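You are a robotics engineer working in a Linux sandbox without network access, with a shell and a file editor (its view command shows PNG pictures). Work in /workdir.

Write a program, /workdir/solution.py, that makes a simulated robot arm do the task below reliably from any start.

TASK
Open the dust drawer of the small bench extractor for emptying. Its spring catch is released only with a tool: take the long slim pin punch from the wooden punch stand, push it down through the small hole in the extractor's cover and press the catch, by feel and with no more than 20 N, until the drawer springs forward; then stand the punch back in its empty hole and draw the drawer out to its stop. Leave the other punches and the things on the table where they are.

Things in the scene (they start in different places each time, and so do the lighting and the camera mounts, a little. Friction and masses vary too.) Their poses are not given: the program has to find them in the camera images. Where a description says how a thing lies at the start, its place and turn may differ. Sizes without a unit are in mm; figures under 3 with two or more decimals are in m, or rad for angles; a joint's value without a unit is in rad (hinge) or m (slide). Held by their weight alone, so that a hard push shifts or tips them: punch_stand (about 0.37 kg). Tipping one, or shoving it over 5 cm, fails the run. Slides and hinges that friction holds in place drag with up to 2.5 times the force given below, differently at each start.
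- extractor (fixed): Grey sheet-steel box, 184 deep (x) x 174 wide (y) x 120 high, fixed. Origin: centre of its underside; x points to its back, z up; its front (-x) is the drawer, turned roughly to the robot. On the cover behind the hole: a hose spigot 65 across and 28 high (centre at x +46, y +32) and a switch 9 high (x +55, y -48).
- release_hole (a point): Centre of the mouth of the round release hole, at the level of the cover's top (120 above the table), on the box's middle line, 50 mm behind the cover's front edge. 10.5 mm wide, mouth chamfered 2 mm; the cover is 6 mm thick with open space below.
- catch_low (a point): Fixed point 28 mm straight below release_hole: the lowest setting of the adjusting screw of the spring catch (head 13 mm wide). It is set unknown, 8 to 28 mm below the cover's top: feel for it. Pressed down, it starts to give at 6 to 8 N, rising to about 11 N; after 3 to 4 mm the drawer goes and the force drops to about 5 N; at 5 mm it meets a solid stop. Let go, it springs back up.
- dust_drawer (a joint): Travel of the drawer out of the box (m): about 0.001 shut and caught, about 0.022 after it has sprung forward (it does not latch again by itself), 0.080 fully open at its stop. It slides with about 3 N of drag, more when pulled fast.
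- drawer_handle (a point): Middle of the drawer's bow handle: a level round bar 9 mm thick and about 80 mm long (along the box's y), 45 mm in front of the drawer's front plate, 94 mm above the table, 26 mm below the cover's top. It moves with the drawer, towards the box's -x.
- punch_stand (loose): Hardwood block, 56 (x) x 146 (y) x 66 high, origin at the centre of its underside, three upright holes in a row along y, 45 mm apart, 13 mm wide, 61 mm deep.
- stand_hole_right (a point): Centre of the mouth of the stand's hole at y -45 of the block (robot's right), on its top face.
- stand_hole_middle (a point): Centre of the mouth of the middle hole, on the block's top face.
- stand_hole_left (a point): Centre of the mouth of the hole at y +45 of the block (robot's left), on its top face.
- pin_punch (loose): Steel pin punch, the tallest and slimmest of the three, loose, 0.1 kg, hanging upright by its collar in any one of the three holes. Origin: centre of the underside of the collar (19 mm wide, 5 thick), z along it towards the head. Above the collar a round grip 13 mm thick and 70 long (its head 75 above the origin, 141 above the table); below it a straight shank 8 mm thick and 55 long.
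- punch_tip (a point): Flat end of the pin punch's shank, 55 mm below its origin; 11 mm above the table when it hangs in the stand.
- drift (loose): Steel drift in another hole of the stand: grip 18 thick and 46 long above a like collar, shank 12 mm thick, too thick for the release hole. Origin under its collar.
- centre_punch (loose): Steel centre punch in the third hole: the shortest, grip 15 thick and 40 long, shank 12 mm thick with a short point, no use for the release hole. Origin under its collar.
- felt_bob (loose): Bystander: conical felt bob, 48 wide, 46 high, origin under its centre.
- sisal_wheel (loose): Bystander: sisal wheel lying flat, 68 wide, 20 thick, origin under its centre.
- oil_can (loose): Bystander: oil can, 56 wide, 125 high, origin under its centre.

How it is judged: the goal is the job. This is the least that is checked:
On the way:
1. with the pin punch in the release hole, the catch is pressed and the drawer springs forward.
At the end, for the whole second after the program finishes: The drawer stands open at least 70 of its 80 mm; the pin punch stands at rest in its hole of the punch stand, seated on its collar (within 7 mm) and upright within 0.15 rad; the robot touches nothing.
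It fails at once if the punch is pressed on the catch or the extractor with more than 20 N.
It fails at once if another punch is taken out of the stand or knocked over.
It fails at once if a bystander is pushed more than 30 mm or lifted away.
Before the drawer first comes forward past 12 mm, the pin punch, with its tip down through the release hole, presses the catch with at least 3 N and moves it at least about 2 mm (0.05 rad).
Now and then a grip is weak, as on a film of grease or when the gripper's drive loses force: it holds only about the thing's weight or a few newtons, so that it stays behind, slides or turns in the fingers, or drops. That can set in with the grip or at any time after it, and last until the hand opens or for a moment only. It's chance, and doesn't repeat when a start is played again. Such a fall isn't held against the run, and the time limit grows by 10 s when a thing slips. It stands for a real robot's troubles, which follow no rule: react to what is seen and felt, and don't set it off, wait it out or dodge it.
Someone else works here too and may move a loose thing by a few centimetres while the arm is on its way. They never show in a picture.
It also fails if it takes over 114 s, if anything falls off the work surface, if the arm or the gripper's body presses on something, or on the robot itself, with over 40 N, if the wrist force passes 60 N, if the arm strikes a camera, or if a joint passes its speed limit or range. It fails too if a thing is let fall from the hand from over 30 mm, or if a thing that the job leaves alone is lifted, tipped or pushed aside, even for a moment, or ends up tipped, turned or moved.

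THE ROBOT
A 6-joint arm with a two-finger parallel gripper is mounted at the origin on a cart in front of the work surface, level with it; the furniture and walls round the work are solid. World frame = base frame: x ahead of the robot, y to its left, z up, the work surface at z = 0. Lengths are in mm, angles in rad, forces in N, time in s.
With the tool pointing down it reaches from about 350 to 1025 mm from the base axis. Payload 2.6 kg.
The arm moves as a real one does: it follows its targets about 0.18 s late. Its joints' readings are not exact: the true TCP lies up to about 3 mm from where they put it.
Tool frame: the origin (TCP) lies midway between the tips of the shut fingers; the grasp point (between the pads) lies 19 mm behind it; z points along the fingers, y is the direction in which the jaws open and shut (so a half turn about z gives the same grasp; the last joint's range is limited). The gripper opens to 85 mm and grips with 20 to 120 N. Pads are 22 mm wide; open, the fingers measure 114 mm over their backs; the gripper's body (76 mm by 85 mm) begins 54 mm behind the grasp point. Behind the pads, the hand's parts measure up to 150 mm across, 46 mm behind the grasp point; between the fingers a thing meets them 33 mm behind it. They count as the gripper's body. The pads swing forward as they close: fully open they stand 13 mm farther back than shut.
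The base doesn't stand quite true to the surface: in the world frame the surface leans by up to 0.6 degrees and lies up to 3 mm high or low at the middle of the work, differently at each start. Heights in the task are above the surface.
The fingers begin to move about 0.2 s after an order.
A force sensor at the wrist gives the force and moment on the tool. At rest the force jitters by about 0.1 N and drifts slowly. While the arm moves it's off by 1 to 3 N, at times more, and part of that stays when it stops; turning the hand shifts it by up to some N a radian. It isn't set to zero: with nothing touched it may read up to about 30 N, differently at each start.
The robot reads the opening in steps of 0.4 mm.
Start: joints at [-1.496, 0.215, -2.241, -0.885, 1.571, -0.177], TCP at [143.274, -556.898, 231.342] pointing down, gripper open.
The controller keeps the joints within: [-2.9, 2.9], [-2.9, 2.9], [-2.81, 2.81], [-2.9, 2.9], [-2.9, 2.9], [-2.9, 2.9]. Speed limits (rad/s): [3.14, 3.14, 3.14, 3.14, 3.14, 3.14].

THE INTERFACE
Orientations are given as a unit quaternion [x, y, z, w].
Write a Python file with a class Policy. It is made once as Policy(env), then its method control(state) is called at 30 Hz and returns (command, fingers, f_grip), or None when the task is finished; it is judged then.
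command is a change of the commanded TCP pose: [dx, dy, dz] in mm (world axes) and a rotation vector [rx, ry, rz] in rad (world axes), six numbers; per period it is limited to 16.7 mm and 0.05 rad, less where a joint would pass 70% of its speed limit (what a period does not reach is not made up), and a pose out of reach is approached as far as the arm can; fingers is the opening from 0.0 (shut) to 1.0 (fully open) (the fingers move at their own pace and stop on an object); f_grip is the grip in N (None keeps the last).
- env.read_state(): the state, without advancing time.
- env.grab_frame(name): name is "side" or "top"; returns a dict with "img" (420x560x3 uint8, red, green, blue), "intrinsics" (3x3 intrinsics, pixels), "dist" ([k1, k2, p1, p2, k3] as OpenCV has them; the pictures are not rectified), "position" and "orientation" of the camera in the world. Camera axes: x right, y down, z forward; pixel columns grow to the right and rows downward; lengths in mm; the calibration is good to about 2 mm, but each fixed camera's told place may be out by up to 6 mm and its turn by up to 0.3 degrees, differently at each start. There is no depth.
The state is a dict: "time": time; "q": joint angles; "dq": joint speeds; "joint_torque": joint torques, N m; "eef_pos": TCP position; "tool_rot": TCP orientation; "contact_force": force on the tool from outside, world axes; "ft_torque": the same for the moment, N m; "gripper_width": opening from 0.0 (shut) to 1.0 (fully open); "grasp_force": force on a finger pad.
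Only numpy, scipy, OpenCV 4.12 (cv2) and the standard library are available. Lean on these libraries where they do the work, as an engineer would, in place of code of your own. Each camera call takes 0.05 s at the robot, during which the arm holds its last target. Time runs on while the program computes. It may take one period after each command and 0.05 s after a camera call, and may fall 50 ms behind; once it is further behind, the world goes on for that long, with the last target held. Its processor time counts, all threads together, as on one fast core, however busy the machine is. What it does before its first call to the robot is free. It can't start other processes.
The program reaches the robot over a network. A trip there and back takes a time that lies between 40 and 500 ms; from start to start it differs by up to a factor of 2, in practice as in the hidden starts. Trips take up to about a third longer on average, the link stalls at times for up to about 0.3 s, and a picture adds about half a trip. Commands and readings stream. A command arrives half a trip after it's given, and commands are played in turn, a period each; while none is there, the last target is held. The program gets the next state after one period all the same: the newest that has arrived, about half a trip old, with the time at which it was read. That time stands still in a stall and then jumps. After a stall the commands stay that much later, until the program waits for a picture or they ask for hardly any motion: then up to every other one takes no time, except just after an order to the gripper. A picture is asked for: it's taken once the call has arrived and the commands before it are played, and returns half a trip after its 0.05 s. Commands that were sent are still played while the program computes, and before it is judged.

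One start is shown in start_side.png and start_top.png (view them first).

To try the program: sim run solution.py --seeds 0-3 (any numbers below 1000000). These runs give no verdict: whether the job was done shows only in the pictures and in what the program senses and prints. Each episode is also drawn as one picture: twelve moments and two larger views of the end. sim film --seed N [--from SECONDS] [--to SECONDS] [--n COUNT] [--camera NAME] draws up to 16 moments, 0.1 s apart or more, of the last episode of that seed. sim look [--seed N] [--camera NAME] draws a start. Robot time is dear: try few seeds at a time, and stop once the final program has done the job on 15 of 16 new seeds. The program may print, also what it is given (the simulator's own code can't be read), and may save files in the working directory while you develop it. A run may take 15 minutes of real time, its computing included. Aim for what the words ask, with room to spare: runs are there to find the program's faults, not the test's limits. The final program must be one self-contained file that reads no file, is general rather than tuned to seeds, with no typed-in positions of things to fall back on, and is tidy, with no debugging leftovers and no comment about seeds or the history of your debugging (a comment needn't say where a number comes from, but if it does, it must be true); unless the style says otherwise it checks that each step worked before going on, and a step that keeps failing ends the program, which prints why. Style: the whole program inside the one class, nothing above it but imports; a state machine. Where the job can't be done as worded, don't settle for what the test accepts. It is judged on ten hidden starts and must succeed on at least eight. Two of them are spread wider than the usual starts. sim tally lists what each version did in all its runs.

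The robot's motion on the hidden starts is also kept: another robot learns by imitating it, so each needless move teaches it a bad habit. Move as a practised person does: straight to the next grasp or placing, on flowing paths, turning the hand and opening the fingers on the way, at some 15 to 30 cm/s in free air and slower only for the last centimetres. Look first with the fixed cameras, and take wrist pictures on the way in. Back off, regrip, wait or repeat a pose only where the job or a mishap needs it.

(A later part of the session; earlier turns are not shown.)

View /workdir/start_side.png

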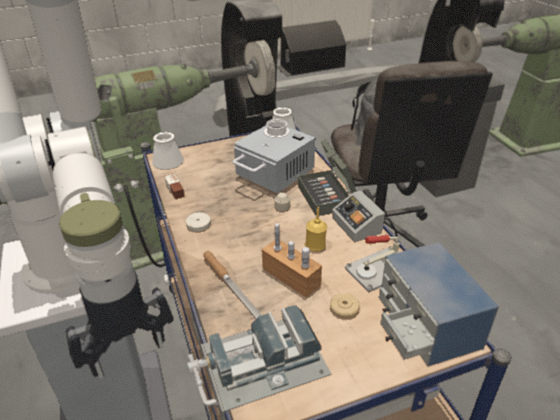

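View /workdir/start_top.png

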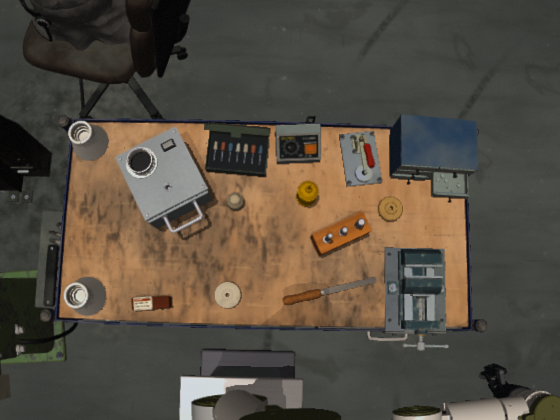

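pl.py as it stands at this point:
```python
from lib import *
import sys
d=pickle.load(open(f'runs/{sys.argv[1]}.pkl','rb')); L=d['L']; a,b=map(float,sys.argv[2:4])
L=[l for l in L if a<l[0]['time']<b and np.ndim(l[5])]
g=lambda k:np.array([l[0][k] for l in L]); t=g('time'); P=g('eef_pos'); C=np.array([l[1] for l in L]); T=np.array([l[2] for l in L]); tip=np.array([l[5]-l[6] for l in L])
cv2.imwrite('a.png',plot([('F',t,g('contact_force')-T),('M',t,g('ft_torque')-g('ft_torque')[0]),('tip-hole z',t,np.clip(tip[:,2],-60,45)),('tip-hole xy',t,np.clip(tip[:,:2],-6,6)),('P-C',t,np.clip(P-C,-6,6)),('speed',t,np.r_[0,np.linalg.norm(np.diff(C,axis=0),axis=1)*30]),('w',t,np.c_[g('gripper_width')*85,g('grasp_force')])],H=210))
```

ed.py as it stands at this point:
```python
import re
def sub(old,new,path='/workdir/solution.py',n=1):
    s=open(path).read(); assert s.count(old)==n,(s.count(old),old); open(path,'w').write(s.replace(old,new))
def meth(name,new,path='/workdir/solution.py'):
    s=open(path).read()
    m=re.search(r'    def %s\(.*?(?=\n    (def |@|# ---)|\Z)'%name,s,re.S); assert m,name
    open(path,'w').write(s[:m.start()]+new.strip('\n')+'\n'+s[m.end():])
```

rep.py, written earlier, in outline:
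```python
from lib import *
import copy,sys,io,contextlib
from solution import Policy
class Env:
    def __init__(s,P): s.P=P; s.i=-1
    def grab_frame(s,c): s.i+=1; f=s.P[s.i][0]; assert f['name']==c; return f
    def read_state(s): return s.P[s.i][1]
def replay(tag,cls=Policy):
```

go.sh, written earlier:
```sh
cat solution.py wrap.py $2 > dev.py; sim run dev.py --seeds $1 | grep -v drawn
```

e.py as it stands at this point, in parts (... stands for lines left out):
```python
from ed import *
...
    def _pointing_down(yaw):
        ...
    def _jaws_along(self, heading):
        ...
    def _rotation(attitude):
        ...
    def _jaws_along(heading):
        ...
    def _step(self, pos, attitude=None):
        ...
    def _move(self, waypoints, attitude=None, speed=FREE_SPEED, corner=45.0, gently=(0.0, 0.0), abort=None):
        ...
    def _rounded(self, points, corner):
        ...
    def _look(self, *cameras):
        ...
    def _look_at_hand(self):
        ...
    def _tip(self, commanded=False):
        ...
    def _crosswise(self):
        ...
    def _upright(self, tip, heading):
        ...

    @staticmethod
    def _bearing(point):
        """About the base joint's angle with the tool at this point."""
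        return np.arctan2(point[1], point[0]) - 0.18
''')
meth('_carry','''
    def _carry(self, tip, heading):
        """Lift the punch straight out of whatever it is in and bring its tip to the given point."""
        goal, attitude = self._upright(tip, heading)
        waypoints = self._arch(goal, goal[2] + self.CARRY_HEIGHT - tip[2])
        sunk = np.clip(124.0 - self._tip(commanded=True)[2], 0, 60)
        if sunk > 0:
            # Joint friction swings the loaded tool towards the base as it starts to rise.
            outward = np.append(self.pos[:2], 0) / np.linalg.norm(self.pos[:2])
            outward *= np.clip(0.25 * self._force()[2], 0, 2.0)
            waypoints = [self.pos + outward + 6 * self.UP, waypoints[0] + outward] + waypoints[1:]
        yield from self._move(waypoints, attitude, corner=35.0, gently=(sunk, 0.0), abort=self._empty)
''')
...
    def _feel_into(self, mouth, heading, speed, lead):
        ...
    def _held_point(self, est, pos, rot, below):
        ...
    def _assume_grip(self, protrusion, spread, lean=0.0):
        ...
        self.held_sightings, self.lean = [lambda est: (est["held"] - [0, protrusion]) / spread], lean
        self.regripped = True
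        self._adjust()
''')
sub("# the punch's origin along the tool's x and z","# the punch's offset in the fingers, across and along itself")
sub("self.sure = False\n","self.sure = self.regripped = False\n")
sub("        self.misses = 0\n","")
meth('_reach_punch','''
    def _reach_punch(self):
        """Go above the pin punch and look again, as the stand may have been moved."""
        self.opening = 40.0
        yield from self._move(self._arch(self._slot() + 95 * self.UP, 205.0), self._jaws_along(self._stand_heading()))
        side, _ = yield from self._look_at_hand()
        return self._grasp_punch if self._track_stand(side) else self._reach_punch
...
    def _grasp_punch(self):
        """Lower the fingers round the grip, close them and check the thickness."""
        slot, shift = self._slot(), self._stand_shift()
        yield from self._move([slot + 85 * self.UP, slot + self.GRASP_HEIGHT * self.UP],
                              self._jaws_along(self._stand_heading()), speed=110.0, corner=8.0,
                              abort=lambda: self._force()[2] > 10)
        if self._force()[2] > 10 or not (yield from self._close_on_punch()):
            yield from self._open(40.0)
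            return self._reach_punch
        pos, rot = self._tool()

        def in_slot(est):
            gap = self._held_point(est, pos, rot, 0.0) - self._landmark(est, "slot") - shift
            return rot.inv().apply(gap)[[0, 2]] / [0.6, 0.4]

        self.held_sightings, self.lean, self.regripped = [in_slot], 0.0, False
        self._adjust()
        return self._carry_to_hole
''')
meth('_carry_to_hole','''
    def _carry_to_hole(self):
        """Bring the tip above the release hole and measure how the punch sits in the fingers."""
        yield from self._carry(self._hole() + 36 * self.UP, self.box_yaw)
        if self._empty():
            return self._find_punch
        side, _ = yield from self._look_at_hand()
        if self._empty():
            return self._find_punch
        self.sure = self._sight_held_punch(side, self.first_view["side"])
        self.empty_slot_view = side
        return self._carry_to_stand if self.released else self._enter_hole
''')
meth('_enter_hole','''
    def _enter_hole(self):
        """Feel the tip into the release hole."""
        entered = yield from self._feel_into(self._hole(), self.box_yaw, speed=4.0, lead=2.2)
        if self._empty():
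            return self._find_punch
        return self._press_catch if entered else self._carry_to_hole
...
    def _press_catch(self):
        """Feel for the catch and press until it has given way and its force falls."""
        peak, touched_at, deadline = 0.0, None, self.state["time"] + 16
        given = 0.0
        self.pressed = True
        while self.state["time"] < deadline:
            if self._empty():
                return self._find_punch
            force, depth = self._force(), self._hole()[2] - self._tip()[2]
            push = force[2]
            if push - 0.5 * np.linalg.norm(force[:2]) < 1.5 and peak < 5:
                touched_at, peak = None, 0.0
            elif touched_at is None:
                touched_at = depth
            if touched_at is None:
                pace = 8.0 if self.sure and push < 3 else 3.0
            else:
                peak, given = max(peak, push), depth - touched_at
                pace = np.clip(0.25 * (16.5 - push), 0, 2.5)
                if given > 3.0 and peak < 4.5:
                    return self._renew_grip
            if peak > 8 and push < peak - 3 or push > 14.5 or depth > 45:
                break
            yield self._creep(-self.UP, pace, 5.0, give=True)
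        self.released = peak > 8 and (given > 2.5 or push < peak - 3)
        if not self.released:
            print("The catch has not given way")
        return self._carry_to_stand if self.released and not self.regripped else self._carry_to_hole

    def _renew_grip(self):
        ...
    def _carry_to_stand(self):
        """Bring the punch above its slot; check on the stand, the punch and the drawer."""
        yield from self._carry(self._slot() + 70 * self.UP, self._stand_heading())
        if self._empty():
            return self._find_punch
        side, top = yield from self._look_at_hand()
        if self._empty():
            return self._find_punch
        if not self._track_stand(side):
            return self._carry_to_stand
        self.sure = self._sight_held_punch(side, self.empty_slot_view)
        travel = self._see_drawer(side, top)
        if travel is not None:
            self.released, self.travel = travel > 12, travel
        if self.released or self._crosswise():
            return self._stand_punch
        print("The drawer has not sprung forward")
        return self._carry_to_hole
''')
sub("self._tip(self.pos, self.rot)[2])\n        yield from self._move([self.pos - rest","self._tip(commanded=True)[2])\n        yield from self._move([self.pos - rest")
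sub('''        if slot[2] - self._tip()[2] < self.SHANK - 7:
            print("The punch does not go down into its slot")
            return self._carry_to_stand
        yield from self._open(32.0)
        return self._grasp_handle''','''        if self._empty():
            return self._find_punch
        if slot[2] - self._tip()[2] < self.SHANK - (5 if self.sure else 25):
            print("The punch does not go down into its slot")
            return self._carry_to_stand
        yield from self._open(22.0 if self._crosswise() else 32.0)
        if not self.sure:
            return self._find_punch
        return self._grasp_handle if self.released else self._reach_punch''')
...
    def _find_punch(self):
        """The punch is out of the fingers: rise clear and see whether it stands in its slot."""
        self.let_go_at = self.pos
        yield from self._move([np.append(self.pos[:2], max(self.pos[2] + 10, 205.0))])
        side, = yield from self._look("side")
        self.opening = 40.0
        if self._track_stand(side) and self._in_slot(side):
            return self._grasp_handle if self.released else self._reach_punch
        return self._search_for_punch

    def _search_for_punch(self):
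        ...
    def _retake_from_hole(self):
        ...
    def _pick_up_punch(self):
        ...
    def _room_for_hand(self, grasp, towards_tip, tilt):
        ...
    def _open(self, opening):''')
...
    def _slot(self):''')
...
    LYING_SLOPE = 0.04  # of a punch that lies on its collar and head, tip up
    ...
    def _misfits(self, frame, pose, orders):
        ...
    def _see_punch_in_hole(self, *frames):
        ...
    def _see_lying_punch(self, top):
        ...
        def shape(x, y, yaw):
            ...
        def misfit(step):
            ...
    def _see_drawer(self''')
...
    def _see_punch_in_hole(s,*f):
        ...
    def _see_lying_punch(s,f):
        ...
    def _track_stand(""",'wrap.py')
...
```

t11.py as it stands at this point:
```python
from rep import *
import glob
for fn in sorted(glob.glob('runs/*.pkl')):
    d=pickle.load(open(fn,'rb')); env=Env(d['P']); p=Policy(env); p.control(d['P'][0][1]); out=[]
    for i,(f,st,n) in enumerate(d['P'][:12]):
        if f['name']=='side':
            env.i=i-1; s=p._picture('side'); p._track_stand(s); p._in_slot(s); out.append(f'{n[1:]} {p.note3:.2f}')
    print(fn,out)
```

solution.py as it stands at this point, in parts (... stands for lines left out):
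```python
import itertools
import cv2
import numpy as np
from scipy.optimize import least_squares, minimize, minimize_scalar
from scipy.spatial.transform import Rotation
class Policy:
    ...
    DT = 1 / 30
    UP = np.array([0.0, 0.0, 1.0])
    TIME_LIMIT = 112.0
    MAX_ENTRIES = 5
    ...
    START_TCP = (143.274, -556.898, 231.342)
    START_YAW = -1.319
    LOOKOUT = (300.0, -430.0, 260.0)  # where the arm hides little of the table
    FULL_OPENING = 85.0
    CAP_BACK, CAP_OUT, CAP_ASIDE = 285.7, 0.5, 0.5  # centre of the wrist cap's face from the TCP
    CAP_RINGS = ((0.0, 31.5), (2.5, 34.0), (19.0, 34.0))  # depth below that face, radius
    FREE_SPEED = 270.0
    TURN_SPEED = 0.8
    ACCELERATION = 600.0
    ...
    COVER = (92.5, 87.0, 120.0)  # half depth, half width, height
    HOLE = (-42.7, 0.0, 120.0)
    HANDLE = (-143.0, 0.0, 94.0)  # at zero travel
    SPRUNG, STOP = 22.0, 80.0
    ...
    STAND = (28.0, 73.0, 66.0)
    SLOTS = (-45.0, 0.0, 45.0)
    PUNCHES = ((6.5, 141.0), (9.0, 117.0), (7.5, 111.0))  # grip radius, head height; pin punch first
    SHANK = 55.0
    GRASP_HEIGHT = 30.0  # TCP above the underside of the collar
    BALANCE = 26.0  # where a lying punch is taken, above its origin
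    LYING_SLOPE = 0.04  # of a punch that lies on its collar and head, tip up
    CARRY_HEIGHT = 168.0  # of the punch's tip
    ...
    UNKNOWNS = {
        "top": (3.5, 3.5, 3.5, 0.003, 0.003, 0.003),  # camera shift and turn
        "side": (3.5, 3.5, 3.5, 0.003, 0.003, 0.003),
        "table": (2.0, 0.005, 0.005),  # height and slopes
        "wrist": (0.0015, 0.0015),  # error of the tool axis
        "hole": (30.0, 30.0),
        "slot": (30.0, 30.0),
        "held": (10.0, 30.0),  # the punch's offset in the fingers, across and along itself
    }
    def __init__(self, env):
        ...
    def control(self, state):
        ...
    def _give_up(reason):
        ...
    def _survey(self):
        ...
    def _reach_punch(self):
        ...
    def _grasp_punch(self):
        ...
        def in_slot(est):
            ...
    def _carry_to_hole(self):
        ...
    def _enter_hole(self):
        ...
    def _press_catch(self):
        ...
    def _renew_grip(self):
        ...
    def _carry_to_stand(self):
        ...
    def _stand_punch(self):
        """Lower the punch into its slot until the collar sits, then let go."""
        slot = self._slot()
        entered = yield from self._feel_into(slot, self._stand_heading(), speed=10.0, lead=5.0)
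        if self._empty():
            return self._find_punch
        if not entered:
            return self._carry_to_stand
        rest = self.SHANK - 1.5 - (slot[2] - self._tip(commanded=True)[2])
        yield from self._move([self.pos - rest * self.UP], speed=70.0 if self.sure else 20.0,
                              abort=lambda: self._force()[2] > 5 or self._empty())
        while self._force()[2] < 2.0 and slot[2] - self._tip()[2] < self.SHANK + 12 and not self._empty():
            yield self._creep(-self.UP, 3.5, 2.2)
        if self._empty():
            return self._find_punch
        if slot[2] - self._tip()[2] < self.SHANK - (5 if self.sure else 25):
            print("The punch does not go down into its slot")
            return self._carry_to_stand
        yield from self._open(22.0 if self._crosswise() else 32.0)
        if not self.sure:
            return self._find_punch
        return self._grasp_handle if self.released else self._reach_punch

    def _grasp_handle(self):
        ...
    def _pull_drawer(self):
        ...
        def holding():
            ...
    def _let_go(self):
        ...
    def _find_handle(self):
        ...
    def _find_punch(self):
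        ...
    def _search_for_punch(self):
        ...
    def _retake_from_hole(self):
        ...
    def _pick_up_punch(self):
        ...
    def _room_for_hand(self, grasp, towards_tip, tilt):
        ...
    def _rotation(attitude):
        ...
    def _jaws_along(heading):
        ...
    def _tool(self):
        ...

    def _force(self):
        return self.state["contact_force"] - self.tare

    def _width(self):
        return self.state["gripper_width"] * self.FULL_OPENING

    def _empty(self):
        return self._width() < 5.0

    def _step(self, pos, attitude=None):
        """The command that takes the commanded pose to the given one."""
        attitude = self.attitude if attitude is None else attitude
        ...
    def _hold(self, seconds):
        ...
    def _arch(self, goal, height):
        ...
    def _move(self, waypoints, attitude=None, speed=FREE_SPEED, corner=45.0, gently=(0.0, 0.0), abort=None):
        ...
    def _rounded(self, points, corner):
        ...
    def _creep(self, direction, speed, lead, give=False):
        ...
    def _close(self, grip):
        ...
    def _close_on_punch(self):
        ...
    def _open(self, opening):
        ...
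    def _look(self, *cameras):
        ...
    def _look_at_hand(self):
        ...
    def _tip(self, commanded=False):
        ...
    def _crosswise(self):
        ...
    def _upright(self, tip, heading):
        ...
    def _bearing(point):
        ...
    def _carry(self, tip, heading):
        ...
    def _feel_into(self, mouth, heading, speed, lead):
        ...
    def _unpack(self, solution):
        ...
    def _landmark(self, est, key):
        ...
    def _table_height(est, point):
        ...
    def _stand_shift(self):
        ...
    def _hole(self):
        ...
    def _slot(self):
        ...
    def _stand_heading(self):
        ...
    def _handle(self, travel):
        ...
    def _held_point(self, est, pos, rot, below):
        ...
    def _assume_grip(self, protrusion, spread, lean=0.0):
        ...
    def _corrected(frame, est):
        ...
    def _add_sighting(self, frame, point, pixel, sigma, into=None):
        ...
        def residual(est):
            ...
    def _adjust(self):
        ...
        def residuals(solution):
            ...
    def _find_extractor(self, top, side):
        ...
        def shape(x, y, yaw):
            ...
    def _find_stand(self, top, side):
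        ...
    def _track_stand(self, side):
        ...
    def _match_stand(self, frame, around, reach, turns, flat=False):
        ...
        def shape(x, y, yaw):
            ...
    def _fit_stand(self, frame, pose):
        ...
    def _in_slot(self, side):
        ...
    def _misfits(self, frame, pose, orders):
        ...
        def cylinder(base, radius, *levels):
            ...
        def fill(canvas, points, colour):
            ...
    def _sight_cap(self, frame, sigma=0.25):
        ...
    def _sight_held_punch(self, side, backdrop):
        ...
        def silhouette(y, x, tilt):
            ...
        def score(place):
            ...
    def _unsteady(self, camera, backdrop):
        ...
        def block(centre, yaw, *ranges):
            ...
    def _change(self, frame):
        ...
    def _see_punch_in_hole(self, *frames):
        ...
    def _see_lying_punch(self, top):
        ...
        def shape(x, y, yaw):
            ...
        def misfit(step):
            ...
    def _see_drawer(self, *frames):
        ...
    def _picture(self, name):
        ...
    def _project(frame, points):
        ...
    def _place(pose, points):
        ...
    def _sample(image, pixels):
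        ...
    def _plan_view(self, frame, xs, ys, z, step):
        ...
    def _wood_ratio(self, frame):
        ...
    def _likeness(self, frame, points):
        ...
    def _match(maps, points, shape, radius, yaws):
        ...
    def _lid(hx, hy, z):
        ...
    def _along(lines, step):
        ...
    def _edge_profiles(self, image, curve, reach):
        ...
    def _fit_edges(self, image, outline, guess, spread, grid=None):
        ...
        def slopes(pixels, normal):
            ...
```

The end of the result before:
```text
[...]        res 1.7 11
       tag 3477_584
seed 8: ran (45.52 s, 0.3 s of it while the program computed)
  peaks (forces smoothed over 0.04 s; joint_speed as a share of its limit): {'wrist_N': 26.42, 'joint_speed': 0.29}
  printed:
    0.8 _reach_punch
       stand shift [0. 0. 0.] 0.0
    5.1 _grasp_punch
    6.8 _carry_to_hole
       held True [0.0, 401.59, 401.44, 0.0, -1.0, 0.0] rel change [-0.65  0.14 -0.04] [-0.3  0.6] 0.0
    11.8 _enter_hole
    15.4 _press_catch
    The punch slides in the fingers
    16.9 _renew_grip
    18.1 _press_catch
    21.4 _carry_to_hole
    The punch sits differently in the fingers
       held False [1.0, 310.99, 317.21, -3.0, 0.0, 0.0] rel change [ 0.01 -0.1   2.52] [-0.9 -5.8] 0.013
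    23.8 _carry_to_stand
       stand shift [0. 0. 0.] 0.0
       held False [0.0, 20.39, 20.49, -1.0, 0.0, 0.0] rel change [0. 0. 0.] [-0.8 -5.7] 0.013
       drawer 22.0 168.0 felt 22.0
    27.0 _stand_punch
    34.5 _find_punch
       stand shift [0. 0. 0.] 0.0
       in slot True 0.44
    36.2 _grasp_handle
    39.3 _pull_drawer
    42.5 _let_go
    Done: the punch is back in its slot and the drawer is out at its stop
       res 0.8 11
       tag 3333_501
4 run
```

```bash
cd /workdir; python3 pl.py 3333_501 5 43; cp $(ls -t pics/film_*_8.png | head -1) b.png
```

View /workdir/a.png

View /workdir/b.png

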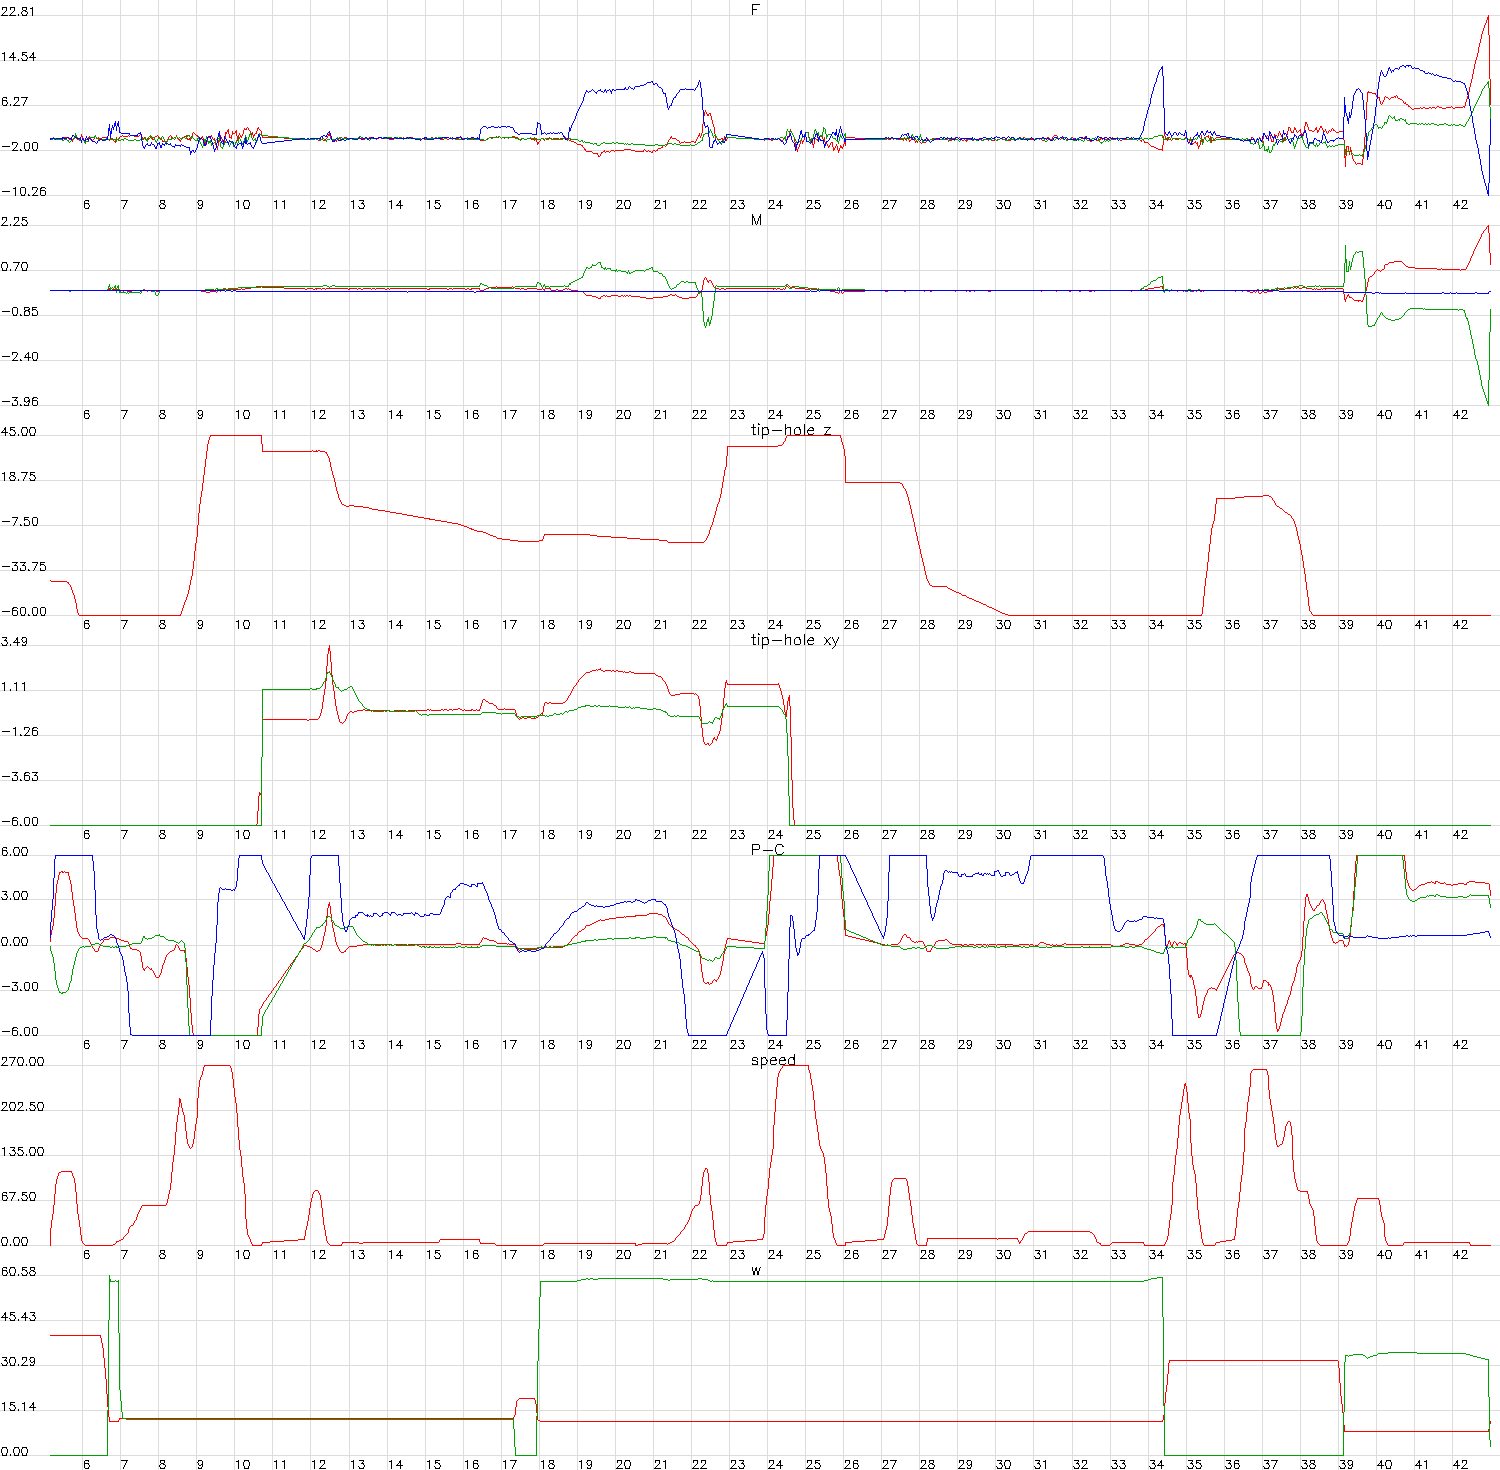

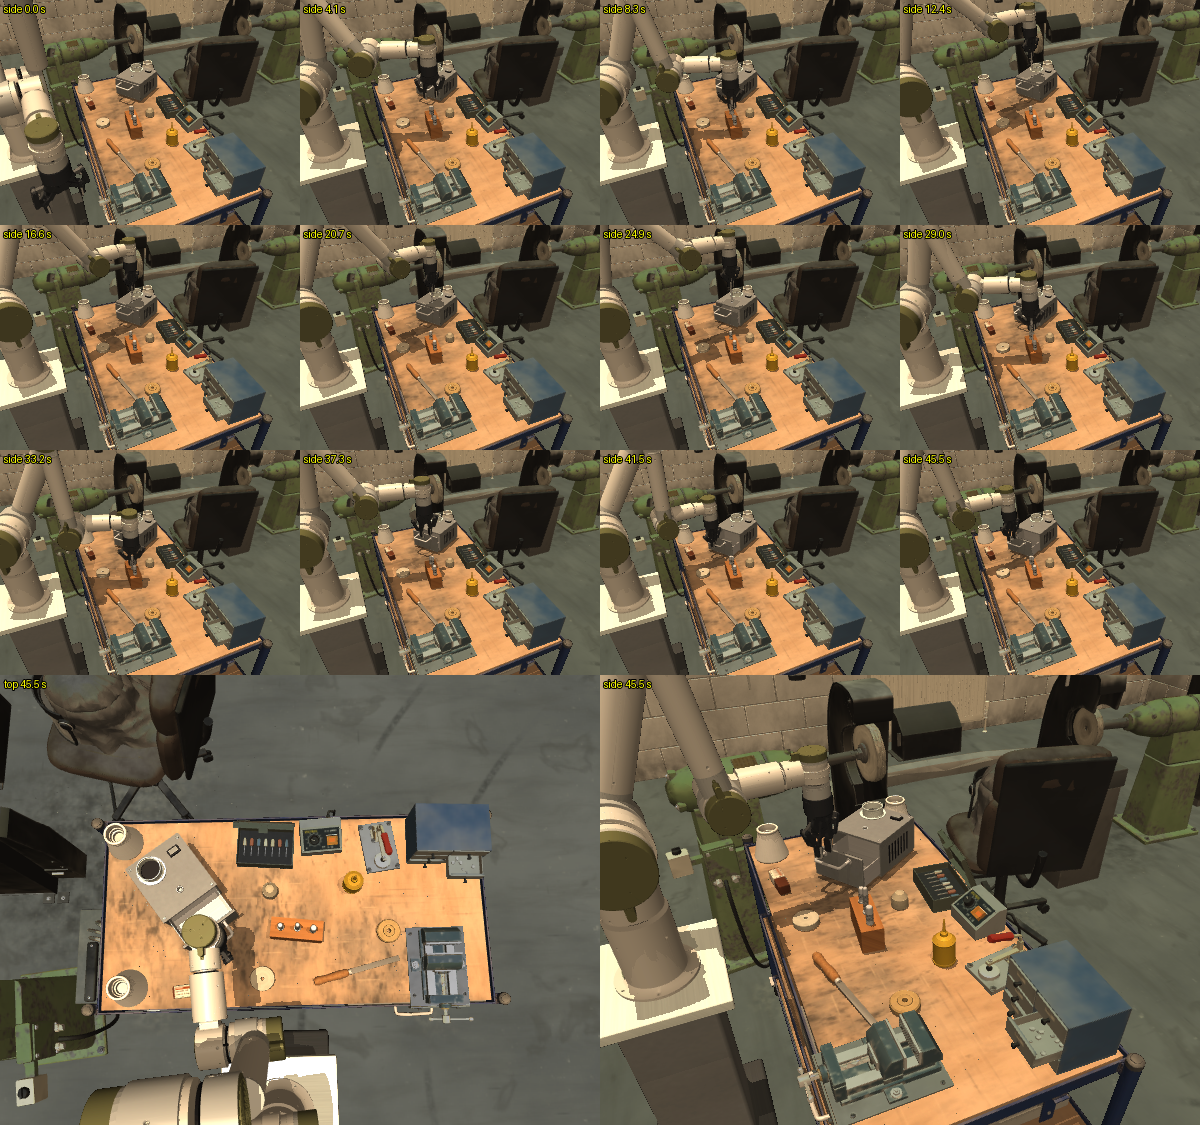

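```bash
cd /workdir; cat > e.py <<'EOF'
from ed import *
sub('''    def _empty(self):''','''    def _slack(self):
        """Whether the jaws have lost most of their force."""
        return self.state["grasp_force"] < 0.5 * self.grip

    def _empty(self):''')
sub('''        yield from self._carry(self._hole() + 36 * self.UP, self.box_yaw)
        if self._empty():
            return self._find_punch
''','''        slot = self._slot()

        def slack_in_slot():
            offset = self._tip(commanded=True) - slot
            return self._slack() and offset[2] < -5 and np.linalg.norm(offset[:2]) < 6

        yield from self._carry(self._hole() + 36 * self.UP, self.box_yaw, slack_in_slot)
        if self._empty():
            return self._find_punch
        if slack_in_slot():
            return self._set_back
''')
sub("    def _carry(self, tip, heading):","    def _carry(self, tip, heading, abort=lambda: False):")
sub("gently=(sunk, 0.0), abort=self._empty)","gently=(sunk, 0.0),\n                              abort=lambda: self._empty() or abort())")
sub('''    def _enter_hole(self):''','''    def _set_back(self):
        """The grip has gone slack with the shank still in its slot: set the punch down and take it again."""
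        print("The grip has gone slack")
        floor = self._slot()[2] + self.GRASP_HEIGHT + 1
        while self.pos[2] > floor and not (self._force()[2] > 5 and self._tool()[0][2] > self.pos[2] + 1):
            if self._empty():
                return self._find_punch
            yield self._creep(-self.UP, 25.0 if self._slack() else 10.0, 14.0 if self._slack() else 5.0)
        yield from self._open(24.0)
        return self._grasp_punch

    def _enter_hole(self):''')
sub('''        yield from self._move([slot + 85 * self.UP, slot + self.GRASP_HEIGHT * self.UP],
                              self._jaws_along(self._stand_heading()), speed=110.0, corner=8.0,
                              abort=lambda: self._force()[2] > 10)''','''        lined_up = np.append(slot[:2], min(self.pos[2], slot[2] + 85))
        yield from self._move([lined_up, slot + self.GRASP_HEIGHT * self.UP], self._jaws_along(self._stand_heading()),
                              speed=110.0, corner=8.0, abort=lambda: self._force()[2] > 10)''')
sub("if given > 3.0 and peak < 4.5:","if given > 3.0 and peak < 4.5 or given > 0.5 and self._slack():")
sub('''        if slot[2] - self._tip()[2] < self.SHANK - (5 if self.sure else 25):
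''','''        short = self.SHANK - (slot[2] - self._tip()[2])
        if short > 25:
''')
sub('''        if not self.sure:
            return self._find_punch
''','''        if abs(short) > 3:
            return self._find_punch
''')
sub("        self.let_go_at = self.pos\n","")
EOF
python3 e.py
cat > t12.py <<'EOF'
from rep import *
import glob,time
rng=np.random.default_rng(0)
for fn in sorted(glob.glob('runs/*.pkl')):
    d=pickle.load(open(fn,'rb')); env=Env(d['P']); p=Policy(env); p.control(d['P'][0][1]); out=[]; s0=p.stand_first
    for i,(f,st,n) in enumerate(d['P'][:8]):
        if f['name']=='side' and n in('_reach_punch','_carry_to_stand'):
            env.i=i-1; s=p._picture('side'); e=[]
            for _ in range(8):
                a=rng.uniform(0,7); p.stand_now=s0+[70*np.cos(a),70*np.sin(a),rng.uniform(-.45,.45)]; t=time.process_time(); ok=p._track_stand(s); t=time.process_time()-t
                e.append(np.linalg.norm(p._stand_shift()) if ok else -1)
            out.append(np.round(e,1))
    print(fn,*out,round(t,3))
EOF
python3 t12.py
cat > inj.py <<'EOF'

_B3=Policy
class Policy(_B3):
    t_in=None
    def control(s,st):
        r=super().control(st)
        if r is None: return r
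        mode={3474:'carry',3477:'hole',3333:'stand',3298:'hover'}.get(int(s.P[0][0]['position'][0]*10),'carry')
        name=s.running.__name__; tip=s._tip(True); h=s._hole(); dh=np.linalg.norm((tip-h)[:2])
        go={'carry':name=='_carry_to_hole' and dh<260,'hover':name=='_enter_hole','stand':name=='_carry_to_hole','hole':name=='_carry_to_stand'}[mode]
        if go and s.t_in is None: s.t_in=0; print('   INJECT',mode)
        if s.t_in is not None:
            s.t_in+=1
            if s.t_in<{'carry':12,'hover':12,'stand':48,'hole':40}[mode]: return r[0],15.5/85,r[2]
        return r
EOF
sh go.sh 6-8 inj.py
```

```text
runs/3298_699.pkl [0.2 0.2 0.2 0.2 0.2 0.2 0.2 0.2] [0.3 0.3 0.3 0.3 0.3 0.3 0.3 0.3] 0.189
runs/3333_501.pkl [0.3 0.3 0.3 0.3 0.3 0.3 0.3 0.3] 0.144
runs/3367_735.pkl [0.1 0.1 0.1 0.1 0.1 0.1 0.1 0.1] [0.1 0.1 0.1 0.1 0.1 0.1 0.1 0.1] 0.144
runs/3404_681.pkl [0.4 0.4 0.4 0.4 0.4 0.4 0.4 0.4] [1. 1. 1. 1. 1. 1. 1. 1.] 0.206
runs/3474_789.pkl [0.3 0.3 0.3 0.3 0.3 0.3 0.3 0.3] [0.6 0.6 0.6 0.6 0.6 0.6 0.6 0.6] 0.223
runs/3477_584.pkl [0.3 0.3 0.3 0.3 0.4 0.4 0.3 0.3] [0.6 0.6 0.6 0.6 0.6 0.6 0.6 0.6] 0.156
runs/3534_532.pkl [0.3 0.3 0.3 0.3 0.3 0.3 0.3 0.3] 0.144
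runs/3632_555.pkl [0. 0. 0. 0. 0. 0. 0. 0.] [0.7 0.7 0.7 0.7 0.7 0.7 0.7 0.7] 0.128
runs/3644_554.pkl [0.1 0.1 0.1 0.1 0.1 0.1 0.1 0.1] [0.2 0.2 0.2 0.2 0.2 0.2 0.2 0.2] 0.145
seed 6: ran (17.77 s, 0.37 s of it while the program computed)
  peaks (forces smoothed over 0.04 s; joint_speed as a share of its limit): {'wrist_N': 5.68, 'joint_speed': 0.19}
  printed:
    0.8 _reach_punch
       stand shift [0. 0. 0.] 0.0
    5.2 _grasp_punch
    7.0 _carry_to_hole
       INJECT carry
    10.4 _find_punch
       stand shift [0. 0. 0.] 0.0
       in slot False -0.37
    The punch has been lost from the fingers
    11.6 _search_for_punch
       stand shift [0. 0. 0.] 0.0
       in slot False -0.37
       in hole None 0.03
       lying ([np.float64(-0.8010950647380285), np.float64(-0.7126768037727389)], array([602.96327917,  83.10815425,   3.95431881]), np.float64(8.497933776155778))
    Stopped: the fallen punch lies where the hand cannot take it
    16.1 _pick_up_punch
       res 0.6 7
       tag 3474_789
seed 7: ran (55.98 s, 0.33 s of it while the program computed)
  peaks (forces smoothed over 0.04 s; joint_speed as a share of its limit): {'wrist_N': 27.19, 'joint_speed': 0.25}
  printed:
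    0.9 _reach_punch
       stand shift [0. 0. 0.] 0.0
    5.2 _grasp_punch
    6.9 _carry_to_hole
       held True [0.0, 375.92, 373.21, 0.0, 1.0, 0.0] rel change [ 0.8  -0.16  0.04] [0.5 0.2] 0.0
    12.4 _enter_hole
    16.1 _press_catch
    19.6 _carry_to_stand
       INJECT hole
    21.5 _find_punch
       stand shift [0. 0. 0.] 0.0
       in slot False -0.31
    The punch has been lost from the fingers
    22.7 _search_for_punch
       stand shift [0. 0. 0.] 0.0
       in slot False -0.3
       in hole [-2. -6.] 0.96
    26.7 _retake_from_hole
    32.2 _carry_to_hole
    The punch sits differently in the fingers
       held False [1.0, 429.88, 456.59, 6.0, -1.0, 0.0] rel change [-0.55  1.03 -5.75] [-1.1 12.3] -0.0
    34.8 _carry_to_stand
       stand shift [0. 0. 0.] 0.0
       held True [0.0, 188.24, 210.1, -4.0, 1.0, 0.0] rel change [ 0.25 -0.72  0.44] [-0.6 12. ] -0.0
       drawer 21.0 80.4 felt 22.0
    38.6 _stand_punch
    45.3 _grasp_handle
    49.5 _pull_drawer
    52.9 _let_go
    Done: the punch is back in its slot and the drawer is out at its stop
       res 4.0 13
       tag 3477_584
seed 8: ran (41.68 s, 0.23 s of it while the program computed)
  peaks (forces smoothed over 0.04 s; joint_speed as a share of its limit): {'wrist_N': 30.0, 'joint_speed': 0.26}
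  printed:
    0.8 _reach_punch
       stand shift [0. 0. 0.] 0.0
    5.1 _grasp_punch
    6.8 _carry_to_hole
       INJECT stand
    The grip has gone slack
    7.3 _set_back
    8.9 _grasp_punch
    9.8 _carry_to_hole
       held True [0.0, 410.26, 409.13, 1.0, -1.0, 0.0] rel change [-1.04  0.23 -0.06] [-0.4  0.4] 0.0
    14.6 _enter_hole
    18.3 _press_catch
    20.0 _carry_to_stand
       stand shift [0. 0. 0.] 0.0
       held False [0.0, 16.11, 17.58, -4.0, 0.0, 0.0] rel change [0. 0. 0.] [-0.3  0.7] 0.0
       drawer 22.0 168.5 felt 22.0
    24.1 _stand_punch
    31.9 _grasp_handle
    35.5 _pull_drawer
    38.6 _let_go
    Done: the punch is back in its slot and the drawer is out at its stop
       res 1.1 10
       tag 3333_501
3 run
```

```bash
cd /workdir; cp $(ls -t pics/film_*_6.png | head -1) b.png
```

View /workdir/b.png

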